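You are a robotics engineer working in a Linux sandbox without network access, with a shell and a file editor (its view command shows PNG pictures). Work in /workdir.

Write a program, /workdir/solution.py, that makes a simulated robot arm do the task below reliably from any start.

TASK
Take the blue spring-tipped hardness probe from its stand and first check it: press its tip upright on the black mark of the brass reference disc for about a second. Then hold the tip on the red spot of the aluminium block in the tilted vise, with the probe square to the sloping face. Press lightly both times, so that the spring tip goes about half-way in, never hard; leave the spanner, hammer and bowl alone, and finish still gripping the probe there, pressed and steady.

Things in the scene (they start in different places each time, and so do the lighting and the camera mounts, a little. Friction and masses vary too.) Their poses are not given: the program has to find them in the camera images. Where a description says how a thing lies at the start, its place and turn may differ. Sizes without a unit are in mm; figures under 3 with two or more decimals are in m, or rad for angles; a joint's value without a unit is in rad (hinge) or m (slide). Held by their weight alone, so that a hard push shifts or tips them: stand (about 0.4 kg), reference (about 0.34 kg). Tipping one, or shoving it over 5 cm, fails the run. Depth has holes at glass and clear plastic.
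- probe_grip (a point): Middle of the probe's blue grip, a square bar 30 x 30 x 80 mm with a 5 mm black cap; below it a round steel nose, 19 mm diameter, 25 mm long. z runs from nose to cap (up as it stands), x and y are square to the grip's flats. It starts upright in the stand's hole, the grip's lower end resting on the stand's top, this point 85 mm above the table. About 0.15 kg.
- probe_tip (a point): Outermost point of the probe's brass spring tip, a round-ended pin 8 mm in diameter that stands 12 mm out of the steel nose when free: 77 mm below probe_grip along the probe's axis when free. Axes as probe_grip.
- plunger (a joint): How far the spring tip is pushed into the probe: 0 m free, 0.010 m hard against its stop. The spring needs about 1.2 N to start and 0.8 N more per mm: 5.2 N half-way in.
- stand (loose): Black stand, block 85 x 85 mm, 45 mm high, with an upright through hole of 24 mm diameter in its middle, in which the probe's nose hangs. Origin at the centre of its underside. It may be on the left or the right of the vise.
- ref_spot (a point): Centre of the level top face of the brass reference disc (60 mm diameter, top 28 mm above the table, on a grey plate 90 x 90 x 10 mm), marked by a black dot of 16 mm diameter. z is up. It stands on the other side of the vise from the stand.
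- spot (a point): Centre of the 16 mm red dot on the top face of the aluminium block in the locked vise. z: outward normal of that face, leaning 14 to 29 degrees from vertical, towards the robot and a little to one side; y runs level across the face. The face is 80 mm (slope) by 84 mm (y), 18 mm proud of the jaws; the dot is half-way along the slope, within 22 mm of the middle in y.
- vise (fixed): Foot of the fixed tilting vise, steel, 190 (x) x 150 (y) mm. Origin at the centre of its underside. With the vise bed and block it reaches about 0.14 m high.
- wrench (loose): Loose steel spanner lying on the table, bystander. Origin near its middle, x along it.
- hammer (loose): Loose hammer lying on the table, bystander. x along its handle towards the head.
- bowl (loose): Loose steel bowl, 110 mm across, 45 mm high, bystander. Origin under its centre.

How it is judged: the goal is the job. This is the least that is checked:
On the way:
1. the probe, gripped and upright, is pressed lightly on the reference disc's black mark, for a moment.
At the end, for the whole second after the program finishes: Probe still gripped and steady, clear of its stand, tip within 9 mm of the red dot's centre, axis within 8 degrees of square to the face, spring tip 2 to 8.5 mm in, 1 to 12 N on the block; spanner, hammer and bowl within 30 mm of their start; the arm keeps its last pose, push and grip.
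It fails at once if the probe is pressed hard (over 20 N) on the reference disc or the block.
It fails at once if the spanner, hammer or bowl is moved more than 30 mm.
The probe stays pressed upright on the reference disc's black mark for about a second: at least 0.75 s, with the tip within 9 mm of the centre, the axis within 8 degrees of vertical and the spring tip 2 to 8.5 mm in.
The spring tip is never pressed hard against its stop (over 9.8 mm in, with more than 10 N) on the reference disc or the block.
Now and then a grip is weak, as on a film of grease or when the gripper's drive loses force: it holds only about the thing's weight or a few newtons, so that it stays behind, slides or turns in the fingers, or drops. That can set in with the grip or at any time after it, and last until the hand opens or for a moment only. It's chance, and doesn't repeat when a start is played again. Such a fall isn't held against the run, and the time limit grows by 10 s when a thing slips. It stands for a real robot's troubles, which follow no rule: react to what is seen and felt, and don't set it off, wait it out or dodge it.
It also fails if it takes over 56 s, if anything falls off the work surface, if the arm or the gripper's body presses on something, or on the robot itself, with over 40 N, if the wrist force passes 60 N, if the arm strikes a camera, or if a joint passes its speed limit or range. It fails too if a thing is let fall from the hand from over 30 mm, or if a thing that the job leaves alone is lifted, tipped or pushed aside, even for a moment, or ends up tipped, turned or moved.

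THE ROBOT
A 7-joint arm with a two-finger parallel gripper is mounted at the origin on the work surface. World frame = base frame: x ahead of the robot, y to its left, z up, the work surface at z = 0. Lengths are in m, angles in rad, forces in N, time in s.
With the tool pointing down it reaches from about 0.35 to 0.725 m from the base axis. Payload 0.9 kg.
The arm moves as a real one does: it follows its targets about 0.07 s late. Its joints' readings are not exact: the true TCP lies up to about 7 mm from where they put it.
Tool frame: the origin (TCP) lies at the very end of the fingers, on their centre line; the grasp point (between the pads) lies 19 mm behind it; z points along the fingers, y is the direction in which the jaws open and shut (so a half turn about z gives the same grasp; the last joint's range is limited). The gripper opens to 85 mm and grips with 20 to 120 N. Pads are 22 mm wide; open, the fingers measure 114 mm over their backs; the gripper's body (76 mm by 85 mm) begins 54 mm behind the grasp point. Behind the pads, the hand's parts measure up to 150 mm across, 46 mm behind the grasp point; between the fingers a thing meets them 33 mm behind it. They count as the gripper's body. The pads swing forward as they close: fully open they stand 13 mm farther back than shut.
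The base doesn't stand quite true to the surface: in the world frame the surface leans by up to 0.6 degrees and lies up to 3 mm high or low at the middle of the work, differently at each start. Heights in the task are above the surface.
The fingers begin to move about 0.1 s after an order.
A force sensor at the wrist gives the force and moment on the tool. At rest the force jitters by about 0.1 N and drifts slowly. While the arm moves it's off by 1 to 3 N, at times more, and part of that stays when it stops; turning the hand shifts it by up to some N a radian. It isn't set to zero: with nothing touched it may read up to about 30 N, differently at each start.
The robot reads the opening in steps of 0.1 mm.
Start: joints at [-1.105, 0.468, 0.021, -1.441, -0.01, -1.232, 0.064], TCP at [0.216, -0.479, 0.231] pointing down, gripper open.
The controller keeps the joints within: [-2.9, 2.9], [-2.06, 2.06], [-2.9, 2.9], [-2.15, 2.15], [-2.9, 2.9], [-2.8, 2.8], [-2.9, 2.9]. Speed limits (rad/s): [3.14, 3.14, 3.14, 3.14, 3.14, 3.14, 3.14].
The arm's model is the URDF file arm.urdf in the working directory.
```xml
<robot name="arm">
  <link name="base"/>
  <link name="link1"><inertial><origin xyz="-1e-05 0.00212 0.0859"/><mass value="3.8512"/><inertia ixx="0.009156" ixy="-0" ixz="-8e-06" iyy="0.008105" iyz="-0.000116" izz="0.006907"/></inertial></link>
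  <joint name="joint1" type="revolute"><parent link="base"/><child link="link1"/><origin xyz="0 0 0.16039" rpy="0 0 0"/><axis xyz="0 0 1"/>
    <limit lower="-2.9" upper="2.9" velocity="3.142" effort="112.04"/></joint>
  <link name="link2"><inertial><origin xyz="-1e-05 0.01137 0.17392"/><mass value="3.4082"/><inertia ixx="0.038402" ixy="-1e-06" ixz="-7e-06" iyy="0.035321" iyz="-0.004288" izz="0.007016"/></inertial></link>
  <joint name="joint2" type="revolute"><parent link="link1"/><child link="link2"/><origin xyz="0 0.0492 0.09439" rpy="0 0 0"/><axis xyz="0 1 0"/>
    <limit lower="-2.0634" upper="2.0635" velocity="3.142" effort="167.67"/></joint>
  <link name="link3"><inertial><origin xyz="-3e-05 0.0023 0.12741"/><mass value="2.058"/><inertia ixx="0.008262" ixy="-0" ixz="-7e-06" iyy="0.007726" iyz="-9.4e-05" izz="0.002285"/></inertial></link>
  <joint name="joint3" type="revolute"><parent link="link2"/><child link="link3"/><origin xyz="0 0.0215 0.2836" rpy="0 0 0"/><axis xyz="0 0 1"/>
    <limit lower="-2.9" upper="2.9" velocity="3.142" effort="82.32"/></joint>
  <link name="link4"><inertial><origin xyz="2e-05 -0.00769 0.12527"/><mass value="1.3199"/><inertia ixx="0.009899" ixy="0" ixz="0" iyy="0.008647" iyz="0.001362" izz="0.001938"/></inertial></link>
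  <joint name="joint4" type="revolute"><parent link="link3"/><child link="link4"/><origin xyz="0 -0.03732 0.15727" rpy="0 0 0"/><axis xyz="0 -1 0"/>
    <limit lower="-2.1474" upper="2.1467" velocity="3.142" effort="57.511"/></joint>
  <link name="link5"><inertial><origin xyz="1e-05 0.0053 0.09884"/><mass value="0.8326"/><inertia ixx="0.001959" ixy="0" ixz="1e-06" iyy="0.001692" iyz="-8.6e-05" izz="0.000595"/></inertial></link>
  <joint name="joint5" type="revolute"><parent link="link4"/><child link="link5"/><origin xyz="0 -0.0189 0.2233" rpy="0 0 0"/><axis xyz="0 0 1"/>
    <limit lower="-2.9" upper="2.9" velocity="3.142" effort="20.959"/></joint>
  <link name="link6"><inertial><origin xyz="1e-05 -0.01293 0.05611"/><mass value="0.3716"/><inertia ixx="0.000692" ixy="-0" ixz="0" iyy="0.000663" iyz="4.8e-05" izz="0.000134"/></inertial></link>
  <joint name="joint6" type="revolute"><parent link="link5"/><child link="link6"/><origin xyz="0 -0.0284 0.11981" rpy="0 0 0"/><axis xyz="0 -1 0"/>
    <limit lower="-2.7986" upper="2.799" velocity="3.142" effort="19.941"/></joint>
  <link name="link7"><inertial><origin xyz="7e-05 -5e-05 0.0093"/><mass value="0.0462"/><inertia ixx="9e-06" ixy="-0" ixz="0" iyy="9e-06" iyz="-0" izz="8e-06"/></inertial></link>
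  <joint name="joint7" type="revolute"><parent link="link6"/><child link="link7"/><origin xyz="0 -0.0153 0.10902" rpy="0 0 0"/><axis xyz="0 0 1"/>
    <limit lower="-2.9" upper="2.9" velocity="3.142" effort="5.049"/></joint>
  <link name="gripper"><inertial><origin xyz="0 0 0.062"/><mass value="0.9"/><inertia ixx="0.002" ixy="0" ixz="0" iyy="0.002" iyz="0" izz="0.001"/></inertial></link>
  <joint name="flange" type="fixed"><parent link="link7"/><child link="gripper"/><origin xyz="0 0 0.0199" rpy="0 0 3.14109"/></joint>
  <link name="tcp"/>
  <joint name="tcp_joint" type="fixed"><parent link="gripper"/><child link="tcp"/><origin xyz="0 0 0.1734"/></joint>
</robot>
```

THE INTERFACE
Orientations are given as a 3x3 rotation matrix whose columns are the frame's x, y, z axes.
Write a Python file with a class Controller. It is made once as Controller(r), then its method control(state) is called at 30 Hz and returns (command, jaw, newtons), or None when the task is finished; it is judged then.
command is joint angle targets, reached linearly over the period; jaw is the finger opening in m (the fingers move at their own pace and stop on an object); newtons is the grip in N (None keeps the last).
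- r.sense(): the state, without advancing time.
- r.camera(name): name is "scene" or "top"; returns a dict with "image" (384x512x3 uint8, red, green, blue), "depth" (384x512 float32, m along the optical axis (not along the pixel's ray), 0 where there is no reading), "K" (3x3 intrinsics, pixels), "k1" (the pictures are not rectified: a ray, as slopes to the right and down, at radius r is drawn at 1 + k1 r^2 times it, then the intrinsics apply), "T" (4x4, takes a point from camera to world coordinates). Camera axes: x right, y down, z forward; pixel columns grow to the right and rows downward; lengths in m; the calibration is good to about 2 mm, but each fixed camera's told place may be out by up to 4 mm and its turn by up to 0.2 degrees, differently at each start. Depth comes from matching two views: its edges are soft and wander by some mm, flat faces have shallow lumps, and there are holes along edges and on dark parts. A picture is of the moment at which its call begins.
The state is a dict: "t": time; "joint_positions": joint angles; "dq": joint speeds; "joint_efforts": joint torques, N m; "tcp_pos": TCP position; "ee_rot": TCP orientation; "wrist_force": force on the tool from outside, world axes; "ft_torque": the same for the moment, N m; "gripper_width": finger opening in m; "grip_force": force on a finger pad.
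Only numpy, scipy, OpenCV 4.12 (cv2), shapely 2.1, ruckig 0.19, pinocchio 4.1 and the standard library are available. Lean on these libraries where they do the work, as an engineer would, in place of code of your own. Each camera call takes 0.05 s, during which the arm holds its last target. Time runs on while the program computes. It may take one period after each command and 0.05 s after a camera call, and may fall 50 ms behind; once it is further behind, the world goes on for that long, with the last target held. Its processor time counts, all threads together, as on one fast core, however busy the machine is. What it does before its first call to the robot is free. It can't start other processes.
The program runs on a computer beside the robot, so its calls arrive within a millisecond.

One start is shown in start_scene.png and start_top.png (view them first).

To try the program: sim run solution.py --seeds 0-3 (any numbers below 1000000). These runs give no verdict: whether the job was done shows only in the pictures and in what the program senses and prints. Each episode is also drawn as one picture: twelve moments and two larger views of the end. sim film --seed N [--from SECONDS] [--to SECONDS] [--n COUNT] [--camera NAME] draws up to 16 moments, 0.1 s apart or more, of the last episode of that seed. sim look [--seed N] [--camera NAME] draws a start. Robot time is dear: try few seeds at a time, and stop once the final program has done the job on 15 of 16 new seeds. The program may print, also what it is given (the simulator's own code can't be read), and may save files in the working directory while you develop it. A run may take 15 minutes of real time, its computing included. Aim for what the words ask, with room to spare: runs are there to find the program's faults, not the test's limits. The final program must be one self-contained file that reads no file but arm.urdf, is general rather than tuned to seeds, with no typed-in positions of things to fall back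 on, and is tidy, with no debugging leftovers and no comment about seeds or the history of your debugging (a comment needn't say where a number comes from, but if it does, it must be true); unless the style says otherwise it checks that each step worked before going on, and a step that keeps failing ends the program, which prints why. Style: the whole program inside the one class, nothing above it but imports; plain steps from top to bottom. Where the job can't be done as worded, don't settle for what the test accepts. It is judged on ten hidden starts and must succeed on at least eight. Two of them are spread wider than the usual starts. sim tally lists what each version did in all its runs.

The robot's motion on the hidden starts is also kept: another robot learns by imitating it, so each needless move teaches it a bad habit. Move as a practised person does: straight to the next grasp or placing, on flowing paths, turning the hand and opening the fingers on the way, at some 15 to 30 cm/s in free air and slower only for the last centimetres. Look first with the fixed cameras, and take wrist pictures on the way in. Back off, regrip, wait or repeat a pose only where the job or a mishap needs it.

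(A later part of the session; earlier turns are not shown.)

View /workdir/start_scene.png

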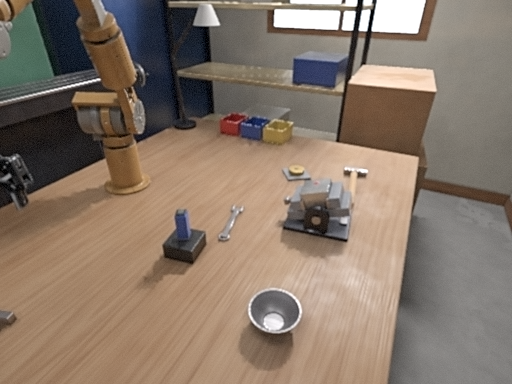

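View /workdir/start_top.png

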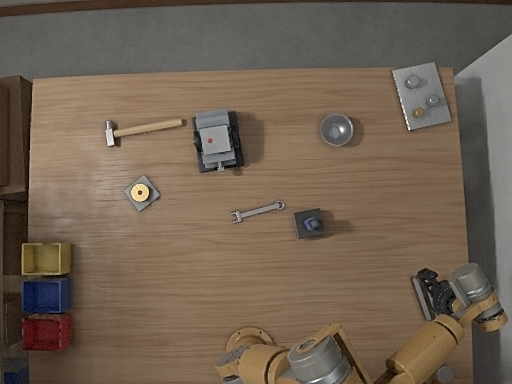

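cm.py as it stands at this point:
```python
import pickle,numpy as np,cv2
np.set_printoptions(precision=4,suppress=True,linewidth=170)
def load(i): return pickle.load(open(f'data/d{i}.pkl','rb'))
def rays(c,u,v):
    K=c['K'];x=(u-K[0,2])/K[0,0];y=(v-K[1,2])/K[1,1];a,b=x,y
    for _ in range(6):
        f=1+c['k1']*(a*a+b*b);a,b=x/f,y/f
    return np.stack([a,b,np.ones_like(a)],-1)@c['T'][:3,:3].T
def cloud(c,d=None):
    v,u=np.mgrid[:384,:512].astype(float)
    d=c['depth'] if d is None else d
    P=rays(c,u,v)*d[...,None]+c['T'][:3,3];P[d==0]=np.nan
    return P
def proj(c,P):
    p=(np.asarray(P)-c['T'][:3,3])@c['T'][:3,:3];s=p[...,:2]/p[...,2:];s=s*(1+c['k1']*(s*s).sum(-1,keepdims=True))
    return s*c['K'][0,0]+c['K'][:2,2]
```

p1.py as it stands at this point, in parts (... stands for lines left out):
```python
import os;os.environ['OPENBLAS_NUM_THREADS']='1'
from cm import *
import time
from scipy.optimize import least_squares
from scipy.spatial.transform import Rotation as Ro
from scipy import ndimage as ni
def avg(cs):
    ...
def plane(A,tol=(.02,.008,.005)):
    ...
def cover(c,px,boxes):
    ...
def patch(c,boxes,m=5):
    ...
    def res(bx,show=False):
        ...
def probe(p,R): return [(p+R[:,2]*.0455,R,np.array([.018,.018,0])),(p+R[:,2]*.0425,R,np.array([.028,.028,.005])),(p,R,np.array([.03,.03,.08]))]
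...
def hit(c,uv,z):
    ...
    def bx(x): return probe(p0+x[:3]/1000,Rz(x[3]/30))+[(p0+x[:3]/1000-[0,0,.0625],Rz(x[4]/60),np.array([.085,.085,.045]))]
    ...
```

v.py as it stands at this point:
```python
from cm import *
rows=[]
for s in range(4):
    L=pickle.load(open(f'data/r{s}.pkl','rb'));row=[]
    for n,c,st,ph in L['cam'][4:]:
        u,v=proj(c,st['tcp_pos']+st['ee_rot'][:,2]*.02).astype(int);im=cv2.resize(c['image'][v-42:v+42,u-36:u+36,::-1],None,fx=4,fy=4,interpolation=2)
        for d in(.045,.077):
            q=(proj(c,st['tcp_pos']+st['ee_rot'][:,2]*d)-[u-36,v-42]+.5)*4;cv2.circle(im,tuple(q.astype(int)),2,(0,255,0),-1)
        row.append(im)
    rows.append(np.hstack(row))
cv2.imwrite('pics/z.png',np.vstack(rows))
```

```bash
cd /workdir; cat > solution.py <<'E'
import cv2
import numpy as np
import pinocchio as pin
import ruckig
from scipy import ndimage
from scipy.interpolate import BSpline
from scipy.optimize import least_squares
from scipy.spatial import cKDTree


class Controller:
    """Takes the hardness probe, presses it on the reference disc, then holds it on the block.

    The steps are generators that yield once per control period. Things are located by fitting
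    simple solids to the pictures. One Kalman filter holds their places together with the errors
    of the cameras and the joints and the probe's seat in the hand.
    """

    DT = 1 / 30
    UP = np.array([0.0, 0.0, 1.0])
    TIP, GRIP_END = 0.077, 0.040    # below the middle of the probe's grip
    PAD = 0.019                     # grasp point behind the TCP
    OPEN, GRIP_FORCE = 0.085, 60.0
    PRESS, SPRING = 5.2, 800.0      # N half-way in, N/m
    CRUISE, GLIDE, CREEP = 0.26, 0.08, 0.015
    STANDOFF = 0.05                 # the probe's seat is checked with the tip this far from a mark
    TRIES = 5

    def __init__(self, r):
        cv2.setNumThreads(1)
        self.r = r
        self.model = pin.buildModelFromUrdf("arm.urdf")
        self.data = self.model.createData()
        self.tcp = self.model.getFrameId("tcp")

        # The filter's unknowns, with their standard deviations before anything is seen.
        camera = [0.0025] * 3 + [0.002] * 3 + [0.007]       # shift, turn, depth scale
        self.prior = {"top": camera, "scene": camera, "joints": [0.004] * 7, "play": [0.001] * 3,
                      "table": [0.006, 0.006, 0.003], "stand": [1.0] * 3, "disc": [1.0] * 3,
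                      "block": [1.0] * 3, "seat": [0.02, 0.02, 0.3]}    # seat: x, z, turn about y
        ends = np.cumsum([len(sd) for sd in self.prior.values()])
        self.part = {k: slice(e - len(sd), e) for (k, sd), e in zip(self.prior.items(), ends)}
        self.x = np.zeros(ends[-1])
        self.cov = np.diag(np.concatenate(list(self.prior.values())) ** 2)

        self.eye = {}
        self.q = None
        self.speed = 0.0
        self.jaw = self.OPEN
        self.holding = False
        self.steps = self.job()

    def control(self, state):
        self.state = state
        if self.q is None:
            self.q = self.home = np.array(state["joint_positions"])
        try:
            next(self.steps)
        except StopIteration:
            return None
        except RuntimeError as why:
            print(f"Stopped: {why}.")
            return None
        return self.q.copy(), self.jaw, self.GRIP_FORCE

    # ------------------------------------------------------------------ the job
    # A step returns None if it worked, and otherwise what went wrong.

    def job(self):
        self.survey()
        for mark, seconds in (("disc", 1.0), ("block", 0.5)):
            for _ in range(self.TRIES):
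                trouble = ((yield from self.take())
                           or (yield from self.carry(mark))
                           or (yield from self.press(mark))
                           or (yield from self.hold(mark, seconds)))
                if not trouble:
                    break
                print(f"{self.state['t']:.1f} s, {mark}: {trouble}.")
            else:
                raise RuntimeError(f"no good press on the {mark} in {self.TRIES} tries")
        print("Done: the probe is checked and pressed on the red spot.")

    def survey(self):
        """Find the table, the probe and both marks before the arm moves."""
        top, scene = self.picture("top", 3), self.picture("scene", 2)
        for view in (top, scene):
            self.find_table(view)
        self.find_stand(top, scene)
        self.find_disc(top, scene)
        self.find_block(top, scene)
        self.map_obstacles(top, self.standing)
        behind = ~(np.linalg.norm(scene["points"] - self.standing.translation, axis=2) < 0.15)
        self.blue_clutter = ndimage.binary_dilation(
            ndimage.binary_opening(scene["blue"] & behind), iterations=2)

    def take(self):
        """Grip the probe, unless it is in the hand already."""
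        if self.holding:
            return None
        upright = True
        if self.jaw != self.OPEN:
            yield from self.set_jaw(self.OPEN)
            upright = self.in_stand()
        probe = self.standing if upright else (yield from self.search())
        grasps = self.upright_grasps(probe) if upright else self.lying_grasps(probe)
        yield from self.follow(self.route(grasps, pin.SE3(np.diag([1.0, -1, -1]), np.zeros(3))))
        yield from self.set_jaw(0.0)
        if not 0.026 < self.state["gripper_width"] < 0.040:
            return "the fingers did not close on the probe's flats"
        self.holding = True
        self.seat_probe(probe, upright)
        return None

    def carry(self, mark):
        """Bring the tip over the mark, and see on the way in how the probe sits in the hand."""
        for _ in range(3):
            path = self.route(self.press_poses(mark, self.STANDOFF), self.tip_in_hand(), self.GLIDE)
            if not (yield from self.follow(path)):
                return "the probe slipped out of the fingers"
            if not self.watch_probe():
                yield from self.wait(0.2)
                if not self.watch_probe():
                    return "the probe is not to be seen in the hand"
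            off, lean = self.miss(mark)
            if off < 0.025 and lean < 0.25:
                return None
        return "the probe keeps turning in the fingers"

    def press(self, mark):
        """Close in on the mark and creep on until the spring tip is half-way in."""
        normal, tip = self.normal[mark], self.tip_in_hand()
        now = self.hand(self.q) * tip
        goal = pin.SE3(self.swing(now.rotation[:, 2], normal) @ now.rotation,
                       self.get(mark) + 0.007 * normal)
        way = (now.translation - goal.translation) @ normal
        line = self.curve([now.translation, now.translation - 0.2 * way * normal,
                           goal.translation + 0.5 * way * normal, goal.translation])
        path = self.plan(line, goal.rotation, tip, self.GLIDE, self.CREEP)
        if path is None:
            return "the mark is out of reach"
        if not (yield from self.follow(path)):
            return "the probe slipped out of the fingers"

        target, self.speed = self.hand(self.q), 0.0
        heights, forces, touched = [], [], None
        for _ in range(round(4 / self.DT)):
            if self.lost():
                return "the probe slipped out of the fingers"
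            heights.append(((self.hand() * tip).translation - self.get(mark)) @ normal)
            forces.append(self.state["wrist_force"] @ normal)
            if touched is None:
                # The sensor's zero comes from the last stretch in free air.
                self.zero = np.median(forces[-14:])
                if len(forces) > 6 and min(forces[-2:]) - self.zero > 1.3:
                    touched = heights[-1]
                    self.zero = np.median(forces[-14:-3])
            short = self.PRESS - (np.mean(forces[-2:]) - self.zero)
            if touched is not None and short < 0.5:
                if touched - heights[-1] > 0.007:
                    print("The probe slid up in the fingers.")
                    self.forget("seat")
                return None
            if heights[-1] < -0.03:
                break
            target.translation -= normal * min(self.CREEP, 5 * short / self.SPRING) * self.DT
            self.q = self.ik(target, self.q)
            yield
        return "the spring tip did not take up the press"

    def hold(self, mark, seconds):
        """Keep the press light and steady, and check that it is on the mark and square."""
        normal, forces = self.normal[mark], []
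        for step in range(round(seconds / self.DT)):
            yield
            if self.lost():
                return "the probe slipped out of the fingers"
            forces.append(self.state["wrist_force"] @ normal - self.zero)
            excess = np.mean(forces[-4:]) - self.PRESS
            if abs(excess) > 1.6:
                return "the press did not stay steady"
            if step == 8:
                sunk = 0.005 + excess / self.SPRING
                self.watch_probe(lambda x: ((self.hand(x=x) * self.tip_in_hand(x)).translation
                                            - self.get(mark, x)) @ normal + sunk)
                off, lean = self.miss(mark)
                if off > 0.005 or lean > np.radians(4):
                    return f"the tip is {off * 1000:.0f} mm off and leans {np.degrees(lean):.0f} degrees"
        return None

    def search(self):
        """Find a dropped probe, taking the arm out of the top camera's way if it has to."""
        hand = self.hand(self.q)
        back = hand.translation[:2] * 0.38 / np.linalg.norm(hand.translation[:2])
        level = self.swing(hand.rotation[:, 2], -self.UP) @ hand.rotation
        for pose in (None, pin.SE3(level, np.r_[back, 0.3]), self.hand(self.home)):
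            if pose is not None:
                line = self.curve([self.hand(self.q).translation, np.r_[hand.translation[:2], 0.3] * 0.5
                                   + np.r_[pose.translation[:2], 0.3] * 0.5, pose.translation])
                yield from self.follow(self.plan(line, pose.rotation, pin.SE3.Identity(), self.CRUISE) or [])
            probe = self.find_lying()
            if probe is not None:
                return probe
        raise RuntimeError("the dropped probe is nowhere in view")

    # ------------------------------------------------------------------ grasps and goals

    def upright_grasps(self, probe):
        """Grasps from above, as fingertip frames with z pointing back along the hand.

        Jaws that shut along the scene camera's line of sight come first: the probe can then
        only slide or turn across the picture, where that shows.
        """
        sight = self.unit((self.get("block") - self.eye["scene"]) * [1, 1, 0])
        hand = self.hand(self.q)
        turn = self.swing(hand.translation * [1, 1, 0], probe.translation * [1, 1, 0])
        easy = -turn @ hand.rotation[:, 1]
        grasps = [probe * self.pose([0, 0, 0.025 - self.PAD], k * np.pi / 2) for k in range(4)]
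        return sorted(grasps, key=lambda g: (abs(g.rotation[:, 1] @ sight) < 0.65, -g.rotation[:, 1] @ easy))

    def lying_grasps(self, probe):
        """Grasps on a lying probe (x up), slanted towards its cap so it can be used as gripped."""
        jaws = -self.hand(self.q).rotation[:, 1]
        for slant in np.radians([45, 57, 70, 85]):
            for along in (0.015, 0.0, -0.015):
                lift = self.PAD * np.sin(slant) + 0.011 * np.cos(slant) - 0.011
                grasp = probe * self.pose([lift, 0, along], 0, slant) * self.pose([0, 0, -self.PAD])
                if self.room_for_hand(grasp, self.OPEN):
                    yield from sorted([grasp, grasp * self.pose([0, 0, 0], np.pi)],
                                      key=lambda g: -g.rotation[:, 1] @ jaws)

    def room_for_hand(self, grasp, opening):
        x, y, z = ((self.obstacles - grasp.translation) @ grasp.rotation).T
        fingers = (abs(x) < 0.015) & (abs(y) < opening / 2 + 0.018) & (z > -0.002)
        knuckles = (abs(x) < 0.024) & (abs(y) < 0.078) & (z > 0.045)
        body = (np.hypot(x, y) < 0.052) & (z > 0.065)
        return np.count_nonzero((fingers | knuckles | body) & (z < 0.3)) < 4

    def press_poses(self, mark, height):
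        """Poses of the tip over a mark, by how little the hand turns and how well the probe shows."""
        normal, tip = self.normal[mark], self.tip_in_hand()
        now = (self.hand(self.q) * tip).rotation
        first = pin.SE3(self.swing(now[:, 2], normal) @ now, self.get(mark) + height * normal)
        sight = self.unit((self.get(mark) - self.eye["scene"]) * [1, 1, 0])

        def cost(turn):
            hand = first * self.pose([0, 0, 0], turn) * tip.inverse()
            return abs(turn) + 8 * max(0.0, 0.6 - abs(hand.rotation[:, 1] @ sight))

        turns = sorted(np.radians(np.arange(-180, 180, 15)), key=cost)
        return [first * self.pose([0, 0, 0], turn) for turn in turns]

    def miss(self, mark):
        """How far the tip is to the side of a mark, and how far the probe leans from square."""
        tip, normal = self.hand() * self.tip_in_hand(), self.normal[mark]
        return (np.linalg.norm(np.cross(tip.translation - self.get(mark), normal)),
                np.arccos(min(1.0, tip.rotation[:, 2] @ normal)))

    # ------------------------------------------------------------------ motion

    def route(self, goals, tool, end_speed=0.0):
        """Path of a frame in the hand to the first goal within reach, arriving down the goal's z."""
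        start = self.hand(self.q) * tool
        for goal in goals:
            path = self.plan(self.arch(start.translation, goal), goal.rotation, tool, self.CRUISE, end_speed)
            if path is not None:
                return path
        raise RuntimeError("the hand has no free way to its goal")

    def arch(self, start, goal):
        """The lowest smooth arch from start to goal that clears what stands between them."""
        end, back = goal.translation, goal.rotation[:, 2]
        if np.linalg.norm(np.cross(start - end, back)) < 0.06:
            return self.curve([start, end + back * max(0.015, 0.8 * (start - end) @ back), end])
        rise = [start + 0.03 * self.UP, start + 0.065 * self.UP] if self.holding else []
        entry = 0.05 if self.holding else 0.11
        for extra in np.arange(0.0, 0.16, 0.015):
            over = end + back * entry + extra * self.UP
            knee = 0.85 * start + 0.15 * over
            knee[2] = max(over[2], start[2] + (0.1 if self.holding else 0.0))
            line = self.curve([start, *rise, knee, over, end + back * 0.01, end])
            far = np.minimum(*(np.linalg.norm((line - p)[:, :2], axis=1) for p in (start, end))) > 0.04
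            below = self.obstacle_tree.query_ball_point(line[far, :2], 0.04)
            if all(z > self.obstacles[i, 2].max(initial=0.0) + 0.04 for z, i in zip(line[far, 2], below)):
                break
        return line

    @staticmethod
    def curve(points):
        knots = np.r_[0, 0, np.linspace(0, 1, len(points) - 1), 1, 1]
        return BSpline(knots, np.array(points), 2)(np.linspace(0, 1, 150))

    def plan(self, line, rotation, tool, speed, end_speed=0.0):
        """(joints, speed) per period to take the tool along a line, turning on the way; or None."""
        first = (self.hand(self.q) * tool).rotation
        turn = pin.log3(rotation @ first.T)
        arc = np.r_[0, np.cumsum(np.linalg.norm(np.diff(line, axis=0), axis=1))]
        margin = 0.05 if arc[-1] > 0.2 else 0.0
        span = arc[-1] - 2 * margin
        speed = min(speed, span / (np.linalg.norm(turn) + 1e-9))
        ask, timing = ruckig.InputParameter(1), ruckig.Trajectory(1)
        ask.current_velocity = [min(self.speed, speed)]
        ask.target_position, ask.target_velocity = [arc[-1]], [min(end_speed, speed)]
        ask.max_velocity, ask.max_acceleration, ask.max_jerk = [speed], [0.6], [3.0]
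        ruckig.Ruckig(1).calculate(ask, timing)

        q, path, to_hand = self.q, [], tool.inverse()
        for t in np.linspace(0, timing.duration, max(2, round(timing.duration / self.DT) + 1))[1:]:
            (s,), (v,), _ = timing.at_time(t)
            f = min(1.0, max(0.0, (s - margin) / span))
            pose = pin.SE3(pin.exp3(turn * f * f * (3 - 2 * f)) @ first,
                           np.array([np.interp(s, arc, c) for c in line.T])) * to_hand
            last, q = q, self.ik(pose, q)
            if (np.any(abs(q) > self.model.upperPositionLimit - 0.05) or abs(q - last).max() > 2.4 * self.DT
                    or np.linalg.norm(self.hand(q).translation - pose.translation) > 0.001):
                return None
            path.append((q, v))
        return path

    def follow(self, path):
        """Run along a path. If the probe is lost on the way, brake and return False."""
        for q, self.speed in path:
            step, self.q = q - self.q, q
            yield
            if self.lost():
                for share in np.linspace(0.85, 0, 7):
                    self.q, self.speed = self.q + share * step, 0.0
                    yield
                return False
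        return True

    def lost(self):
        gone = self.holding and self.state["gripper_width"] < 0.024
        self.holding = self.holding and not gone
        return gone

    def set_jaw(self, opening):
        """Open or shut the fingers and wait until they stand still."""
        self.jaw, widths = opening, []
        while len(widths) < 8 or (np.ptp(widths[-3:]) > 0.0003 and len(widths) < 60):
            yield
            widths.append(self.state["gripper_width"])

    def wait(self, seconds):
        self.speed = 0.0
        for _ in range(round(seconds / self.DT)):
            yield

    def hand(self, q=None, x=None):
        """Best estimate of the true TCP pose at joints q (by default, as they read now)."""
        q = self.state["joint_positions"] if q is None else q
        pin.framesForwardKinematics(self.model, self.data, q + self.get("joints", x))
        pose = self.data.oMf[self.tcp]
        return pin.SE3(pose.rotation, pose.translation + self.get("play", x))

    def ik(self, pose, q):
        ease = np.array([1, 1, 0.15, 1, 1, 1, 1])       # sparing joint 3 keeps the elbow up
        for _ in range(3):
            now = self.hand(q)
            error = np.concatenate([pose.translation - now.translation, pin.log3(pose.rotation @ now.rotation.T)])
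            J = pin.computeFrameJacobian(self.model, self.data, q, self.tcp, pin.LOCAL_WORLD_ALIGNED)
            q = q + ease * (J.T @ np.linalg.solve(J * ease @ J.T + 1e-5 * np.eye(6), error))
        return q

    # ------------------------------------------------------------------ the filter

    def get(self, name, x=None):
        return (self.x if x is None else x)[self.part[name]]

    def forget(self, name, sd=None):
        part = self.part[name]
        self.cov[part, :] = self.cov[:, part] = 0.0
        self.cov[part, part] = np.diag(np.square(sd or self.prior[name]))

    def update(self, residual, gate=np.inf):
        """Kalman update on a residual of unit noise; refused if it is over `gate` sigmas off."""
        r = np.atleast_1d(residual(self.x))
        H = np.array([residual(x) - r for x in self.x + 1e-6 * np.eye(len(self.x))]).T / 1e-6
        inverse = np.linalg.inv(H @ self.cov @ H.T + np.eye(len(r)))
        if r @ inverse @ r > gate ** 2:
            return False
        gain = self.cov @ H.T @ inverse
        keep = np.eye(len(self.x)) - gain @ H
        self.x, self.cov = self.x - gain @ r, keep @ self.cov @ keep.T + gain @ gain.T
        return True

    def corrected(self, camera, seen, x=None):
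        """Where points truly are that a camera reports at `seen`."""
        error, ray = self.get(camera, x), seen - self.eye[camera]
        return seen + error[:3] + ray @ pin.skew(error[3:6]).T + error[6] * ray

    def as_seen(self, camera, pose):
        """Where a camera would report a true pose."""
        return pin.SE3(pose.rotation, 2 * pose.translation - self.corrected(camera, pose.translation))

    def height(self, points, x=None):
        """Height of true points above the table."""
        table = self.get("table", x)
        return points[..., 2] - (points[..., :2] - [0.55, 0.0]) @ table[:2] - table[2]

    def sight_axes(self, camera, point):
        """Rows: two directions across a camera's line of sight to a point, then the line itself."""
        return self.swing(-self.UP, point - self.eye[camera]).T

    def sighted(self, camera, name, seen, across=0.001, along=1.0):
        weigh = self.sight_axes(camera, seen) / np.c_[[across, across, along]]
        self.update(lambda x: weigh @ (self.corrected(camera, seen, x) - self.get(name, x)))

    # ------------------------------------------------------------------ the probe in the hand

    def probe_in_hand(self, x=None):
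        side, ahead, turn = self.get("seat", x)
        return self.pose([side, 0, ahead], 0, np.pi + turn)

    def tip_in_hand(self, x=None):
        return self.probe_in_hand(x) * self.pose([0, 0, -self.TIP])

    def seat_probe(self, probe, upright):
        """Start the estimate of the probe's seat from where it was when the fingers shut."""
        seat = self.hand().inverse() * probe
        self.x[self.part["seat"]] = [*seat.translation[::2], np.arctan2(*-seat.rotation[::2, 2])]
        if not upright:
            self.forget("seat", [0.004, 0.004, 0.06])
            return
        self.forget("seat", [0.02, 0.02, 0.012])
        self.update(lambda x: (self.hand(x=x).actInv(self.get("stand", x))[::2]
                               - self.get("seat", x)[:2]) / [0.001, 0.0005])
        self.watch_probe()
        self.standing = self.hand() * self.probe_in_hand()

    def watch_probe(self, touch=None):
        """Correct the estimate from a scene picture of the held probe; False if it does not show.

        `touch` gives, for a filter state, the gap between the tip and the surface that it is on.
        """
        self.state = self.r.sense()
        view = self.picture("scene")
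        hand = self.as_seen("scene", self.hand())
        end = hand * self.probe_in_hand() * self.pose([0, 0, -self.GRIP_END])
        axes = self.sight_axes("scene", end.translation)
        near = np.sign(hand.actInv(self.eye["scene"])[1])
        fingers = [self.solid(hand * self.pose([0, side * 0.02, -0.03]), 0.022, 0.01, 0.058)
                   for side in (near, -near)]
        palm = [self.solid(hand * self.pose([0, 0, -0.085]), 0.045, 0.115, 0.07)]
        hidden = self.blue_clutter | self.outline(view, palm, 1)

        def placed(p):
            turned = end * self.pose([0, 0, 0], 0, p[2] / 0.05)
            return pin.SE3(turned.rotation, turned.translation + p[:2] @ axes[:2])

        def solids(p):
            return [fingers[0], *self.probe_solids(placed(p) * self.pose([0, 0, self.GRIP_END]))[1:], fingers[1]]

        # First by the blue patch alone, which finds a slipped probe too; then by all the edges.
        v, u = np.nonzero(self.outline(view, [self.solid(hand, 0.13, 0.05, 0.17)], 0) & ~hidden)
        pixels, blue = np.float32([u, v]), view["blue"][v, u]
        if blue.sum() < 25:
            return False
        p, _ = self.fit(lambda p: self.render(view, pixels, solids(p)[:3])[0][2].sum(0) - blue, np.zeros(3))
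        mismatch = self.matcher(view, solids(p)[1:-1], hidden)
        p, _ = self.fit(lambda p: mismatch(solids(p)), p)
        seen, turn = placed(p).translation, self.get("seat")[2] + p[2] / 0.05

        def residual(x):
            true = (self.hand(x=x) * self.probe_in_hand(x)).act(-self.GRIP_END * self.UP)
            return np.array([*axes[:2] @ (true - self.corrected("scene", seen, x)) / 0.001,
                             (self.get("seat", x)[2] - turn) / 0.03, touch(x) / 0.0006 if touch else 0.0])

        if not self.update(residual, gate=4.0):
            print("The probe has moved in the fingers.")
            self.x[self.part["seat"]][2] = turn
            self.forget("seat")
            self.update(residual)
        return True

    def in_stand(self):
        view = self.picture("scene")
        offset = self.corrected("scene", view["points"][view["blue"]]) - self.standing.translation
        return np.count_nonzero((np.hypot(*offset.T[:2]) < 0.028) & (abs(offset[:, 2] - 0.02) < 0.02)) > 12

    # ------------------------------------------------------------------ finding things

    def find_table(self, view):
        points = view["points"][view["reach"] & (abs(view["points"][..., 2]) < 0.03)][::5]
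        slope = self.fit_plane(points)
        view["height"] = view["points"][..., 2] - view["points"][..., :2] @ slope[:2] - slope[2]
        corners = np.array([[x, y, slope @ [x, y, 1]] for x in (0.35, 0.7) for y in (-0.35, 0.35)])
        self.update(lambda x: self.height(self.corrected(view["name"], corners, x), x) / 0.002)

    def find_stand(self, top, scene):
        """The probe is a small high patch with the stand's top all round it."""
        level = abs(top["height"] - 0.045) < 0.008
        high = top["reach"] & (abs(top["height"] - 0.125) < 0.015)
        labels, count = ndimage.label(ndimage.binary_dilation(high))
        best, most = None, 100
        for label in range(1, count + 1):
            patch = top["points"][high & (labels == label)]
            if 15 < len(patch) < 300:
                ring = top["points"][level][:, :2]
                ring = ring[np.linalg.norm(ring - patch.mean(0)[:2], axis=1) < 0.065]
                if len(ring) > most:
                    best, most = (patch.mean(0) - 0.04 * self.UP, ring), len(ring)
        if best is None:
            raise RuntimeError("the probe and its stand are not in view")
        centre, ring = best
        yaw = np.radians(cv2.minAreaRect(np.float32(ring))[2])

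        def solids(at, turns):
            return [*self.probe_solids(self.pose(at, turns[0]))[:3],
                    self.solid(self.pose(at - 0.0625 * self.UP, turns[1]), 0.085, 0.085, 0.045)]

        turns = self.locate("stand", [top, scene], solids, centre, [yaw, yaw], 0.085)
        self.standing = self.pose(self.get("stand"), turns[0])

    def find_disc(self, top, scene):
        """The black mark is the darkest dot well inside a patch that is 28 mm high."""
        level = ndimage.binary_closing(top["reach"] & (abs(top["height"] - 0.028) < 0.009))
        inside = ndimage.distance_transform_edt(ndimage.binary_closing(level, iterations=3)) > 6
        brass = cv2.GaussianBlur(top["image"][..., 0] - top["image"][..., 2], (0, 0), 3) > 8
        centre = self.find_dot(top, -top["image"][..., 0], inside & brass)
        if centre is None:
            raise RuntimeError("the reference disc is not in view")

        def solids(at, turns):
            return [self.solid(self.pose(at), 0.016, 0.016, 0.0, 8),
                    self.solid(self.pose(at - 0.009 * self.UP), 0.0595, 0.0595, 0.018, 12),
                    self.solid(self.pose(at - 0.023 * self.UP, turns[0]), 0.09, 0.09, 0.01)]

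        disc = solids(centre, [0.0])[1:2]
        shows = self.in_front(scene, disc)[self.outline(scene, disc, 0)].mean() < 0.4
        self.locate("disc", [top, scene] if shows else [top], solids, centre, [0.0], 0.028)
        self.normal = {"disc": self.UP}

    def find_block(self, top, scene):
        """The red spot is the reddest dot on top of the vise; the depth round it gives the slope."""
        high = ndimage.binary_closing(top["reach"] & (abs(top["height"] - 0.125) < 0.045), iterations=2)
        spot = self.find_dot(top, top["image"][..., 0] - top["image"][..., 1],
                             ndimage.distance_transform_edt(high) > 4)
        if spot is None:
            raise RuntimeError("the red spot is not in view")
        self.sighted("top", "block", spot, along=0.002)
        slope = self.fit_plane(top["points"][np.linalg.norm(top["points"] - spot, axis=2) < 0.026])
        yaw, tilt = np.arctan2(slope[1], slope[0]), np.arctan(np.hypot(*slope[:2]))

        # The face's outline gives its level direction, and where its edges spoil the depth.
        def face(p):
            return self.pose(spot, yaw + p[1] / 0.05, -tilt) * self.pose([0, p[0], 0])

        def solids(p):
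            return [self.solid(self.pose(spot, yaw, -tilt), 0.016, 0.016, 0.0, 8),
                    self.solid(face(p), 0.08, 0.084, 0.0),
                    self.solid(face(p) * self.pose([0, 0, -0.018]), 0.14, 0.095, 0.0)]

        mismatch = self.matcher(top, [self.solid(face([0, 0]), 0.08, 0.12, 0.0)])
        guesses = [np.array([side, 0.0]) for side in np.linspace(-0.022, 0.022, 9)]
        p, _ = self.fit(lambda p: mismatch(solids(p)), *guesses)
        frame, tilts = face(p), []
        for view in (top, scene):
            points = self.corrected(view["name"], view["points"][view["reach"]])
            x, y, z = ((points - self.corrected("top", frame.translation)) @ frame.rotation).T
            on = (abs(x) < 0.03) & (abs(y) < 0.032) & (abs(z) < 0.012)
            if on.sum() > 40:
                tilts.append(tilt + np.arctan(np.polyfit(x[on], z[on], 1)[0]))
        if not tilts or not 8 < np.degrees(np.mean(tilts)) < 38:
            raise RuntimeError("the block's face was not found round the red spot")
        self.normal["block"] = self.pose(spot, yaw + p[1] / 0.05, -np.mean(tilts)).rotation[:, 2].copy()

    def find_lying(self):
        """Pose (x up) of the probe where it has fallen, or None if it does not show in full."""
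        top = self.picture("top", 2)
        points = self.corrected("top", top["points"])
        labels, count = ndimage.label(top["blue"] & top["reach"] & (points[..., 2] < 0.18))
        patch = labels == 1 + np.argmax(np.bincount(labels.ravel(), minlength=2)[1:])
        core = top["points"][ndimage.binary_erosion(ndimage.binary_closing(patch), iterations=2) & patch]
        if len(core) < 50:
            return None
        axis = np.linalg.svd(core - core.mean(0), full_matrices=False)[2][0]
        if not 0.065 < np.ptp(top["points"][patch] @ axis) < 0.1:
            return None
        centre = core.mean(0) - 0.015 * self.UP
        lift = self.height(self.corrected("top", centre)) - 0.015
        if lift < 0.003:
            centre[2], axis[2] = centre[2] - lift, 0.0

        def placed(p, way):
            return self.pose(centre + [p[0], p[1], 0], np.arctan2(way[1], way[0]) + np.pi + p[2] / 0.05,
                             -np.arccos(way[2]))

        both = [s for way in (axis, -axis) for s in self.probe_solids(placed(np.zeros(3), way))]
        mismatch = self.matcher(top, both)
        fits = [(*self.fit(lambda p: mismatch(self.probe_solids(placed(p, way))[1:]), np.zeros(3)), way)
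                for way in (axis, -axis)]
        p, _, way = min(fits, key=lambda fit: fit[1])
        probe = pin.SE3(placed(p, way).rotation, self.corrected("top", placed(p, way).translation))
        self.map_obstacles(top, probe)
        return probe

    def map_obstacles(self, top, probe):
        """Points on everything that stands on the table, but for the probe."""
        points = self.corrected("top", top["points"][::2, ::2].reshape(-1, 3))
        x, y, z = ((points - probe.translation) @ probe.rotation).T
        own = (np.hypot(x, y) < 0.03) & (abs(z + 0.015) < 0.07)
        self.obstacles = points[(abs(self.height(points) - 0.09) < 0.08) & (points[:, 0] > 0.15) & ~own]
        self.obstacle_tree = cKDTree(self.obstacles[:, :2])

    def locate(self, name, views, solids, centre, turns, height):
        """Fit a thing of known height in the views and tell the filter; returns its parts' turns."""
        self.x[self.part[name]] = centre
        self.update(lambda x: (self.height(self.get(name, x), x) - height) / 0.0003)
        self.sighted("top", name, centre, across=0.01)
        starts = [self.as_seen(view["name"], self.pose(self.get(name))).translation.copy() for view in views]
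        axes = [self.sight_axes(view["name"], centre)[:2] for view in views]
        n = len(turns)

        def places(p):
            return [at + shift @ across for at, shift, across in zip(starts, p[n:].reshape(-1, 2), axes)]

        p = np.r_[np.multiply(turns, 0.03), np.zeros(2 * len(views))]
        for _ in range(2):
            matchers = [self.matcher(view, solids(at, p[:n] / 0.03)) for view, at in zip(views, places(p))]
            guesses = [p + np.eye(len(p))[0] * 0.03 * turn for turn in np.radians(np.arange(0, 90, 15))]
            p, _ = self.fit(lambda p: np.concatenate([mismatch(solids(at, p[:n] / 0.03))
                                                      for mismatch, at in zip(matchers, places(p))]), *guesses)
        for view, at in zip(views, places(p)):
            self.sighted(view["name"], name, at)
        return p[:n] / 0.03

    def find_dot(self, view, channel, allowed):
        """Place of the strongest dot-sized peak of a channel among the allowed pixels, or None."""
        peaks = cv2.GaussianBlur(channel, (0, 0), 1.5) - cv2.GaussianBlur(channel, (0, 0), 3)
        v, u = np.unravel_index(np.argmax(peaks * allowed), allowed.shape)
        if not allowed[v, u] or peaks[v, u] < 4:
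            return None
        around = np.s_[v - 4:v + 5, u - 4:u + 5]
        weight = channel[around] - np.percentile(channel[around], 30)
        dv, du = ndimage.center_of_mass((weight - 0.25 * weight.max()).clip(0))
        depth = view["depth"][around]
        return self.eye[view["name"]] + self.rays(view, u - 4 + du, v - 4 + dv) * np.median(depth[depth > 0])

    # ------------------------------------------------------------------ pictures

    def picture(self, name, count=1):
        """The mean of some pictures, with its points and masks for blue and for the arm's reach."""
        shots = [self.r.camera(name) for _ in range(count)]
        depths = np.array([shot["depth"] for shot in shots])
        image = np.mean([shot["image"] for shot in shots], axis=0, dtype=np.float32)
        view = dict(shots[0], name=name, image=image, depth=depths.sum(0) / (depths > 0).sum(0).clip(1))
        if name not in self.eye:
            self.eye[name] = view["T"][:3, 3]
            self.pixel_rays[name] = self.rays(view, *np.indices(depths[0].shape)[::-1])
        depth = np.where(view["depth"] > 0, view["depth"], np.nan)
        view["points"] = self.eye[name] + self.pixel_rays[name] * depth[..., None]
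        x, y = view["points"][..., 0], view["points"][..., 1]
        view["reach"] = (x > 0.2) & (abs(y) < 0.58) & (x * x + y * y < 0.85 ** 2)
        view["blue"] = image[..., 2] > 1.15 * np.maximum(image[..., 0], image[..., 1]) + 4
        return view

    @staticmethod
    def rays(view, u, v):
        pixels = np.stack([u, v], -1).astype(float)
        slopes = cv2.undistortPoints(pixels.reshape(-1, 1, 2), view["K"], np.array([view["k1"], 0, 0, 0]))
        return slopes.reshape(pixels.shape) @ view["T"][:3, :2].T + view["T"][:3, 2]

    @staticmethod
    def project(view, points):
        local = (points - view["T"][:3, 3]) @ view["T"][:3, :3]
        slopes = local[..., :2] / local[..., 2:]
        drawn = slopes * (1 + view["k1"] * (slopes ** 2).sum(-1, keepdims=True))
        return drawn @ view["K"][:2, :2].T + view["K"][:2, 2]

    @staticmethod
    def solid(pose, length, width, height, sides=4):
        """Corners of a prism about a pose, as its lower and upper ring."""
        angles = (np.arange(sides) + 0.5) * 2 * np.pi / sides
        rings = np.empty((2, sides, 3))
        rings[..., 0], rings[..., 1] = np.cos(angles) * length, np.sin(angles) * width
        rings /= 2 * np.cos(np.pi / sides)
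        rings[0, :, 2], rings[1, :, 2] = -height / 2, height / 2
        return rings @ pose.rotation.T + pose.translation

    def probe_solids(self, probe):
        """The window in the cap, the cap, the grip and the nose."""
        return [self.solid(probe * self.pose([0, 0, z]), size, size, height, sides) for z, size, height, sides in
                ((0.0455, 0.018, 0.0, 4), (0.0425, 0.028, 0.005, 4), (0.0, 0.03, 0.08, 4), (-0.0525, 0.018, 0.025, 6))]

    def outline(self, view, solids, margin):
        corners = self.project(view, np.vstack([solid.reshape(-1, 3) for solid in solids]))
        hull = cv2.convexHull(np.int32(corners.round()))
        mask = cv2.fillConvexPoly(np.zeros(view["depth"].shape, np.uint8), hull, 1)
        return cv2.polylines(mask, [hull], True, 1, max(1, 2 * margin)) > 0

    @staticmethod
    def in_front(view, solids):
        """Pixels where something else hides the solids."""
        nearest = min(((solid - view["T"][:3, 3]) @ view["T"][:3, 2]).min() for solid in solids)
        return cv2.dilate(np.uint8((view["depth"] > 0) & (view["depth"] < nearest - 0.05)), np.ones((5, 5))) > 0

    def render(self, view, pixels, solids):
        """Share of each pixel taken by each face of the solids (front one first), and the rest."""
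        rest, shares = np.ones(pixels.shape[1], np.float32), []
        for solid in solids:
            low, high = self.project(view, solid)
            after = (np.arange(len(low)) + 1) % len(low)
            faces = []
            for corners in (np.stack([low, low[after], high[after], high], 1), np.stack([high, low[::-1]])):
                half = corners.shape[1] // 2
                edges = corners - corners[:, np.arange(2 * half) - 1]
                facing = edges[:, 0, 0] * edges[:, 1, 1] - edges[:, 0, 1] * edges[:, 1, 0] < -1e-9
                corners, edges = corners[facing], edges[facing]
                inward = edges[..., ::-1] * [1, -1] / np.linalg.norm(edges, axis=2, keepdims=True)
                soft = 0.5 * np.tanh(1.2 * (np.float32(inward) @ pixels
                                            - np.float32((inward * corners).sum(2, keepdims=True))))
                faces.append((soft[:, :half] + soft[:, half:]).clip(0).prod(1))
            shares.append(np.vstack(faces) * rest)
            rest = (rest - shares[-1].sum(0)).clip(0)
        return shares, rest

    def matcher(self, view, solids, hidden=False):
        """A function that gives how the picture near these solids differs from a drawing of solids.

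        The drawing takes the colours that suit best: one for each solid, a little different
        from face to face, on a smooth background.
        """
        v, u = np.nonzero(self.outline(view, solids, 5) & ~(self.in_front(view, solids) | hidden))
        if len(u) < 30:
            return lambda drawn: np.zeros(1)
        pixels = np.float32([u, v])
        colours = 16 * np.sqrt(cv2.GaussianBlur(view["image"], (0, 0), 0.6)[v, u])
        colours = 2 * colours - colours.mean(1, keepdims=True)      # hue counts more than shade
        colours -= colours.mean(0)
        grid = 3 * (pixels - pixels.min(1, keepdims=True)) / np.ptp(pixels, axis=1, keepdims=True).clip(1)
        tents = (1 - abs(grid[:, None] - np.float32([[0], [1], [2], [3]]))).clip(0)
        background = (tents[0][:, None] * tents[1]).reshape(16, -1)

        def mismatch(drawn):
            shares, rest = self.render(view, pixels, drawn)
            basis = np.vstack([background * rest, *[share.sum(0) for share in shares], *shares]).astype(float)
            ridge = np.where(np.arange(len(basis)) < 16 + len(shares), 0.02, 1.0)
            error = basis.T @ np.linalg.solve(basis @ basis.T + np.diag(ridge), basis @ colours) - colours
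            return (error / (1 + (error ** 2).sum(1, keepdims=True) / 25 ** 2) ** 0.25).ravel()

        return mismatch

    # ------------------------------------------------------------------ geometry

    @staticmethod
    def fit(residual, *guesses):
        """Least squares over lengths, from the best guess, probing in steps of 0.1 mm."""
        start = min(guesses, key=lambda p: np.sum(residual(p) ** 2))
        result = least_squares(lambda y: residual(start + (y - 1) * 0.01), np.ones(len(start)),
                               diff_step=0.01, xtol=0.003, ftol=1e-4, max_nfev=10)
        return start + (result.x - 1) * 0.01, result.cost

    @staticmethod
    def fit_plane(points):
        """(a, b, c) of z = a x + b y + c, leaving out points that lie off it."""
        basis, keep = np.c_[points[:, :2], np.ones(len(points))], slice(None)
        for tolerance in (0.012, 0.006, 0.006):
            slope = np.linalg.lstsq(basis[keep], points[keep, 2], rcond=None)[0]
            keep = abs(basis @ slope - points[:, 2]) < tolerance
        return slope

    @staticmethod
    def pose(place, yaw=0.0, pitch=0.0):
        return pin.SE3(pin.rpy.rpyToMatrix(0.0, float(pitch), float(yaw)), np.array(place, float))

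    @staticmethod
    def swing(a, b):
        """The smallest rotation that takes direction a to direction b."""
        return pin.Quaternion.FromTwoVectors(np.array(a), np.array(b)).matrix()

    @staticmethod
    def unit(vector):
        return vector / np.linalg.norm(vector)
E
sed -i 's/        self.eye = {}/        self.eye, self.pixel_rays = {}, {}/; s/rings = np.empty/rings = np.zeros/' solution.py
cat > off.py <<'E'
import os;os.environ['OPENBLAS_NUM_THREADS']='1'
from cm import *
import time,sys
src=open('solution.py').read()
src=src.replace("        if not tilts or","        print('   tilts',np.degrees(tilts),'yaw',np.degrees([yaw,yaw+p[1]/.05]),p[0])\n        if not tilts or")
src=src.replace("        return p[:n] / 0.03","        print('  ',name,np.degrees(p[:n]/.03)%90,p[n:]*1e3)\n        return p[:n] / 0.03")
src=src.replace("        if not self.update(residual, gate","        self.dbg(view,solids(p),p,residual(self.x))\n        if not self.update(residual, gate")
exec(src)
class R:
    def __init__(s,d):s.d=d
    def camera(s,n):return s.d[n].pop(0)
    def sense(s):return s.st
tiles=[]
def dbg(self,view,sol,p,r):
    print('   watch',p[:2]*1e3,np.degrees(p[2]/.05).round(1),'res',r)
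    u,v=self.project(view,sol[2].mean((0,1))).astype(int);im=cv2.resize(view['image'][v-25:v+35,u-22:u+22,::-1].astype(np.uint8),None,fx=6,fy=6,interpolation=2)
    for s in sol: cv2.polylines(im,[cv2.convexHull(np.int32((self.project(view,s.reshape(-1,3))-[u-22,v-25]+.5)*6))],True,(0,255,0))
    tiles.append(im)
Controller.dbg=dbg
if __name__=='__main__':
  for i in range(8):
    print(i);r=R(load(i));c=Controller(r);t=time.time();c.survey();print('   t',round(time.time()-t,2),c.get('stand'),c.get('disc'),c.get('block'),'\n  ',c.get('top')*1e3,c.get('scene')*1e3)
    if i<4:
        L=pickle.load(open(f'data/o{i}.pkl','rb'))
        for k,(n,cam,st,ph) in enumerate(L['cam'][4::2]):
            r.d={'scene':[cam]};r.st=c.state=st;t=time.time()
            if k==0:c.seat_probe(c.standing,True);continue
            m='disc' if k<3 else 'block'
            c.watch_probe(None if k%2 else lambda x:((c.hand(x=x)*c.tip_in_hand(x)).translation-c.get(m,x))@c.normal[m]+.005)
            print('      ',m,((c.hand()*c.tip_in_hand()).inverse().act(c.get(m)))*1e3,round(time.time()-t,3))
  cv2.imwrite('pics/z.png',np.vstack([np.hstack(tiles[i:i+5]) for i in range(0,20,5)]))
E
python off.py
```

View /workdir/pics/z.png

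```text
0
   stand [38.7796 52.9551] [ 0.6344 -2.0385 -5.3408 -3.3366]
   disc [53.7355] [-0.5258 -0.0881]
   tilts [26.4886 24.9203] yaw [-28.5009 -18.9479] -0.018085530041613312
   t 0.41 [ 0.4975 -0.1754  0.0866] [0.5455 0.2114 0.0322] [0.5825 0.0262 0.1252] 
   [-1.5761 -0.6052 -0.1111 -0.1982  1.1502 -0.1769  0.6312] [ 1.5715  0.6151 -1.7803 -1.61   -1.0173 -0.6728  6.1773]
   watch [-4.5305  9.7294] -9.3 res [ 4.4244 -9.5685  5.427   0.    ]
The probe has moved in the fingers.
   watch [-2.8469  3.7401] -6.0 res [ 2.8077 -3.543   3.5174  0.    ]
       disc [-16.021    1.4909 -17.4724] 0.038
   watch [ 0.4699 -3.2427] 1.4 res [-0.5035  3.4502 -0.8206 20.1148]
       disc [-24.177    4.8916   9.9965] 0.042
   watch [1.1626 2.6069] 6.9 res [-1.2095 -2.4994 -3.9885  0.    ]
       block [-23.9308   7.1707  -4.3498] 0.047
   watch [-4.3677  4.3786] -8.6 res [ 4.3164 -4.2983  5.012  -0.9752]
The probe has moved in the fingers.
       block [-35.3053   7.5675  12.911 ] 0.047
1
   stand [38.1694 51.0788] [ 1.0815 -2.7051  3.046  -8.2013]
   disc [25.7784] [-0.2998 -0.2894  0.2439  0.2401]
   tilts [15.9508 19.847 ] yaw [17.2101 18.3291] 0.003536801744152624
   t 0.38 [ 0.5491 -0.1877  0.0822] [0.5473 0.3763 0.0271] [0.6173 0.0199 0.1211] 
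   [ 0.6402 -1.8692  0.6376 -0.8484 -0.8518 -0.2948 -1.4731] [-0.6344  1.8638  0.8564  0.0599  0.024   0.0402  5.5534]
   watch [-0.0209  8.5277] -3.9 res [-0.073  -8.4134  2.2685  0.    ]
The probe has moved in the fingers.
   watch [ 1.4957 -0.1182] 12.2 res [-1.5638  0.2798 -7.0776  0.    ]
The probe has moved in the fingers.
       disc [ 12.4468   5.1308 -25.3338] 0.046
   watch [0.414  1.2597] 2.5 res [-0.4866 -1.1046 -1.477  14.7039]
       disc [-7.4027 12.6112  3.6774] 0.049
   watch [-0.3331 -1.6666] -7.8 res [0.3251 1.7258 4.5091 0.    ]
       block [ -2.4164   8.4384 -16.0892] 0.049
   watch [0.5182 0.3075] 8.2 res [-0.5338 -0.2263 -4.7526  3.745 ]
The probe has moved in the fingers.
       block [-3.1423  9.3795  4.0696] 0.05
2
   stand [ 9.4297 10.0651] [ 0.9827 -3.2199 -3.5037 -3.2025]
   disc [12.5026] [ 0.0729 -0.6864 -0.7315 -1.9992]
   tilts [21.032  24.5762] yaw [-14.5323 -20.6094] -0.009240044118037907
   t 0.46 [ 0.496  -0.3383  0.0824] [0.521  0.3473 0.0309] [0.6859 0.0291 0.1226] 
   [-1.245  -0.058  -0.688   0.34    1.1836 -0.0544  0.4484] [ 1.2412  0.0598  0.5574 -1.0056 -0.2366 -0.5224 -1.4784]
   watch [-1.1544  6.1349] 14.0 res [ 1.1737 -6.1216 -8.1636  0.    ]
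The probe has moved in the fingers.
   watch [-5.5371 -0.3511] -16.0 res [5.5407 0.3213 9.2989 0.    ]
The probe has moved in the fingers.
       disc [ -0.4988  -0.0034 -18.8835] 0.053
   watch [0.1491 0.7665] -0.1 res [-0.1457 -0.7938  0.0517 16.0504]
       disc [-3.3395 15.106   4.6878] 0.053
   watch [-1.6074 -5.518 ] -2.7 res [1.7403 5.2657 1.586  0.    ]
       block [ -6.4864  10.553  -10.6295] 0.06
   watch [-0.6823 -1.5676] -2.2 res [0.8201 1.3312 1.2714 5.8343]
       block [-6.7908 10.1404  5.7893] 0.06
3
   stand [ 6.0978 73.6254] [ 2.8175  0.7944  3.9809 -1.294 ]
   disc [17.7672] [-0.0687  0.8776 -0.3478  2.7888]
   tilts [17.964  18.4275] yaw [-0.3397  3.1167] 0.003581221227045051
   t 0.37 [0.5099 0.235  0.0841] [ 0.5414 -0.3772  0.0265] [0.6188 0.0169 0.1252] 
   [ 0.0744  0.1118 -0.6471  0.4092  0.3666 -0.0749 -0.3813] [-0.083  -0.1137  1.2824  0.0542  0.698   0.1443  1.4495]
   watch [-2.6661  3.0149] -2.6 res [ 2.6771 -2.9625  1.5003  0.    ]
   watch [-5.6659  1.9825] 4.6 res [ 5.6924 -1.9743 -2.6774  0.    ]
       disc [ -5.9728   4.6315 -13.5067] 0.062
   watch [-0.6235  0.6484] 4.2 res [ 0.6681 -0.6821 -2.4456 -3.3409]
       disc [-5.1583  3.7993  5.2576] 0.057
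   watch [-1.2804  5.2754] -1.8 res [ 1.3038 -5.3225  1.0464  0.    ]
       block [ -1.3664   4.3276 -14.3553] 0.055
   watch [2.6259 8.2084] 9.1 res [-2.5162 -8.3535 -5.2861  4.6235]
The probe has moved in the fingers.
       block [10.3256  5.6891  5.9317] 0.056
4
   stand [12.4105 14.1545] [ 2.1217 -4.3247  2.469  -2.6423]
   disc [18.4927] [-0.437  -0.7009 -1.7416  0.1893]
   tilts [22.6795 23.6809] yaw [-14.4442 -16.0104] 0.00583564026338577
   t 0.37 [ 0.6212 -0.3086  0.0861] [0.5228 0.2149 0.0296] [ 0.5978 -0.0745  0.1238] 
   [ 0.2112  0.1946  0.1463  0.7115 -0.3644  0.4159  1.2618] [-0.2185 -0.195  -1.1672 -1.1521 -0.5365 -0.2599  2.8967]
5
   stand [32.5882 24.7123] [ 1.1647 -4.2484  3.114  -5.5213]
   disc [25.0846] [-0.8763 -1.1596]
   tilts [12.5302 13.8413] yaw [-3.2455 -8.305 ] 0.005277183170614776
   t 0.34 [ 0.4385 -0.2452  0.0819] [0.5776 0.2655 0.029 ] [0.5489 0.0681 0.1257] 
   [ 0.762  -0.6148  0.54   -0.6237 -0.4719  0.1007 -3.9464] [-0.7644  0.6101  0.2673 -0.4163  0.1135  0.0679  4.2949]
6
   stand [ 7.8952 66.7468] [-0.3774  6.5567  2.9388  4.5102]
   disc [26.9279] [-0.6722  0.7709 -0.0877  0.7931]
   tilts [28.5898 30.373 ] yaw [-2.4465 -4.9054] -0.004989634365880113
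   t 0.39 [0.4539 0.4217 0.0867] [ 0.4452 -0.2312  0.029 ] [0.6783 0.0916 0.1202] 
   [ 0.515   0.415   0.0802  1.0962 -0.6299  0.0022 -0.5669] [-0.5214 -0.416  -0.6723 -1.3497 -0.1466  0.3382  2.1728]
7
   stand [ 9.7704 66.1019] [-1.1153  2.7291  2.4626  3.1016]
   disc [73.2476] [-0.6892  1.1504 -1.4725 -0.3276]
   tilts [19.3271 17.4907] yaw [-19.6874 -10.9104] -0.01636612720258871
   t 0.39 [0.3968 0.2363 0.087 ] [ 0.5191 -0.3465  0.026 ] [0.651  0.1084 0.1277] 
   [ 0.6005  0.0833  0.2502  0.16    0.0425 -0.5997  1.6934] [-0.6036 -0.082  -0.7396 -1.3104 -0.125   0.8854  0.5548]
```

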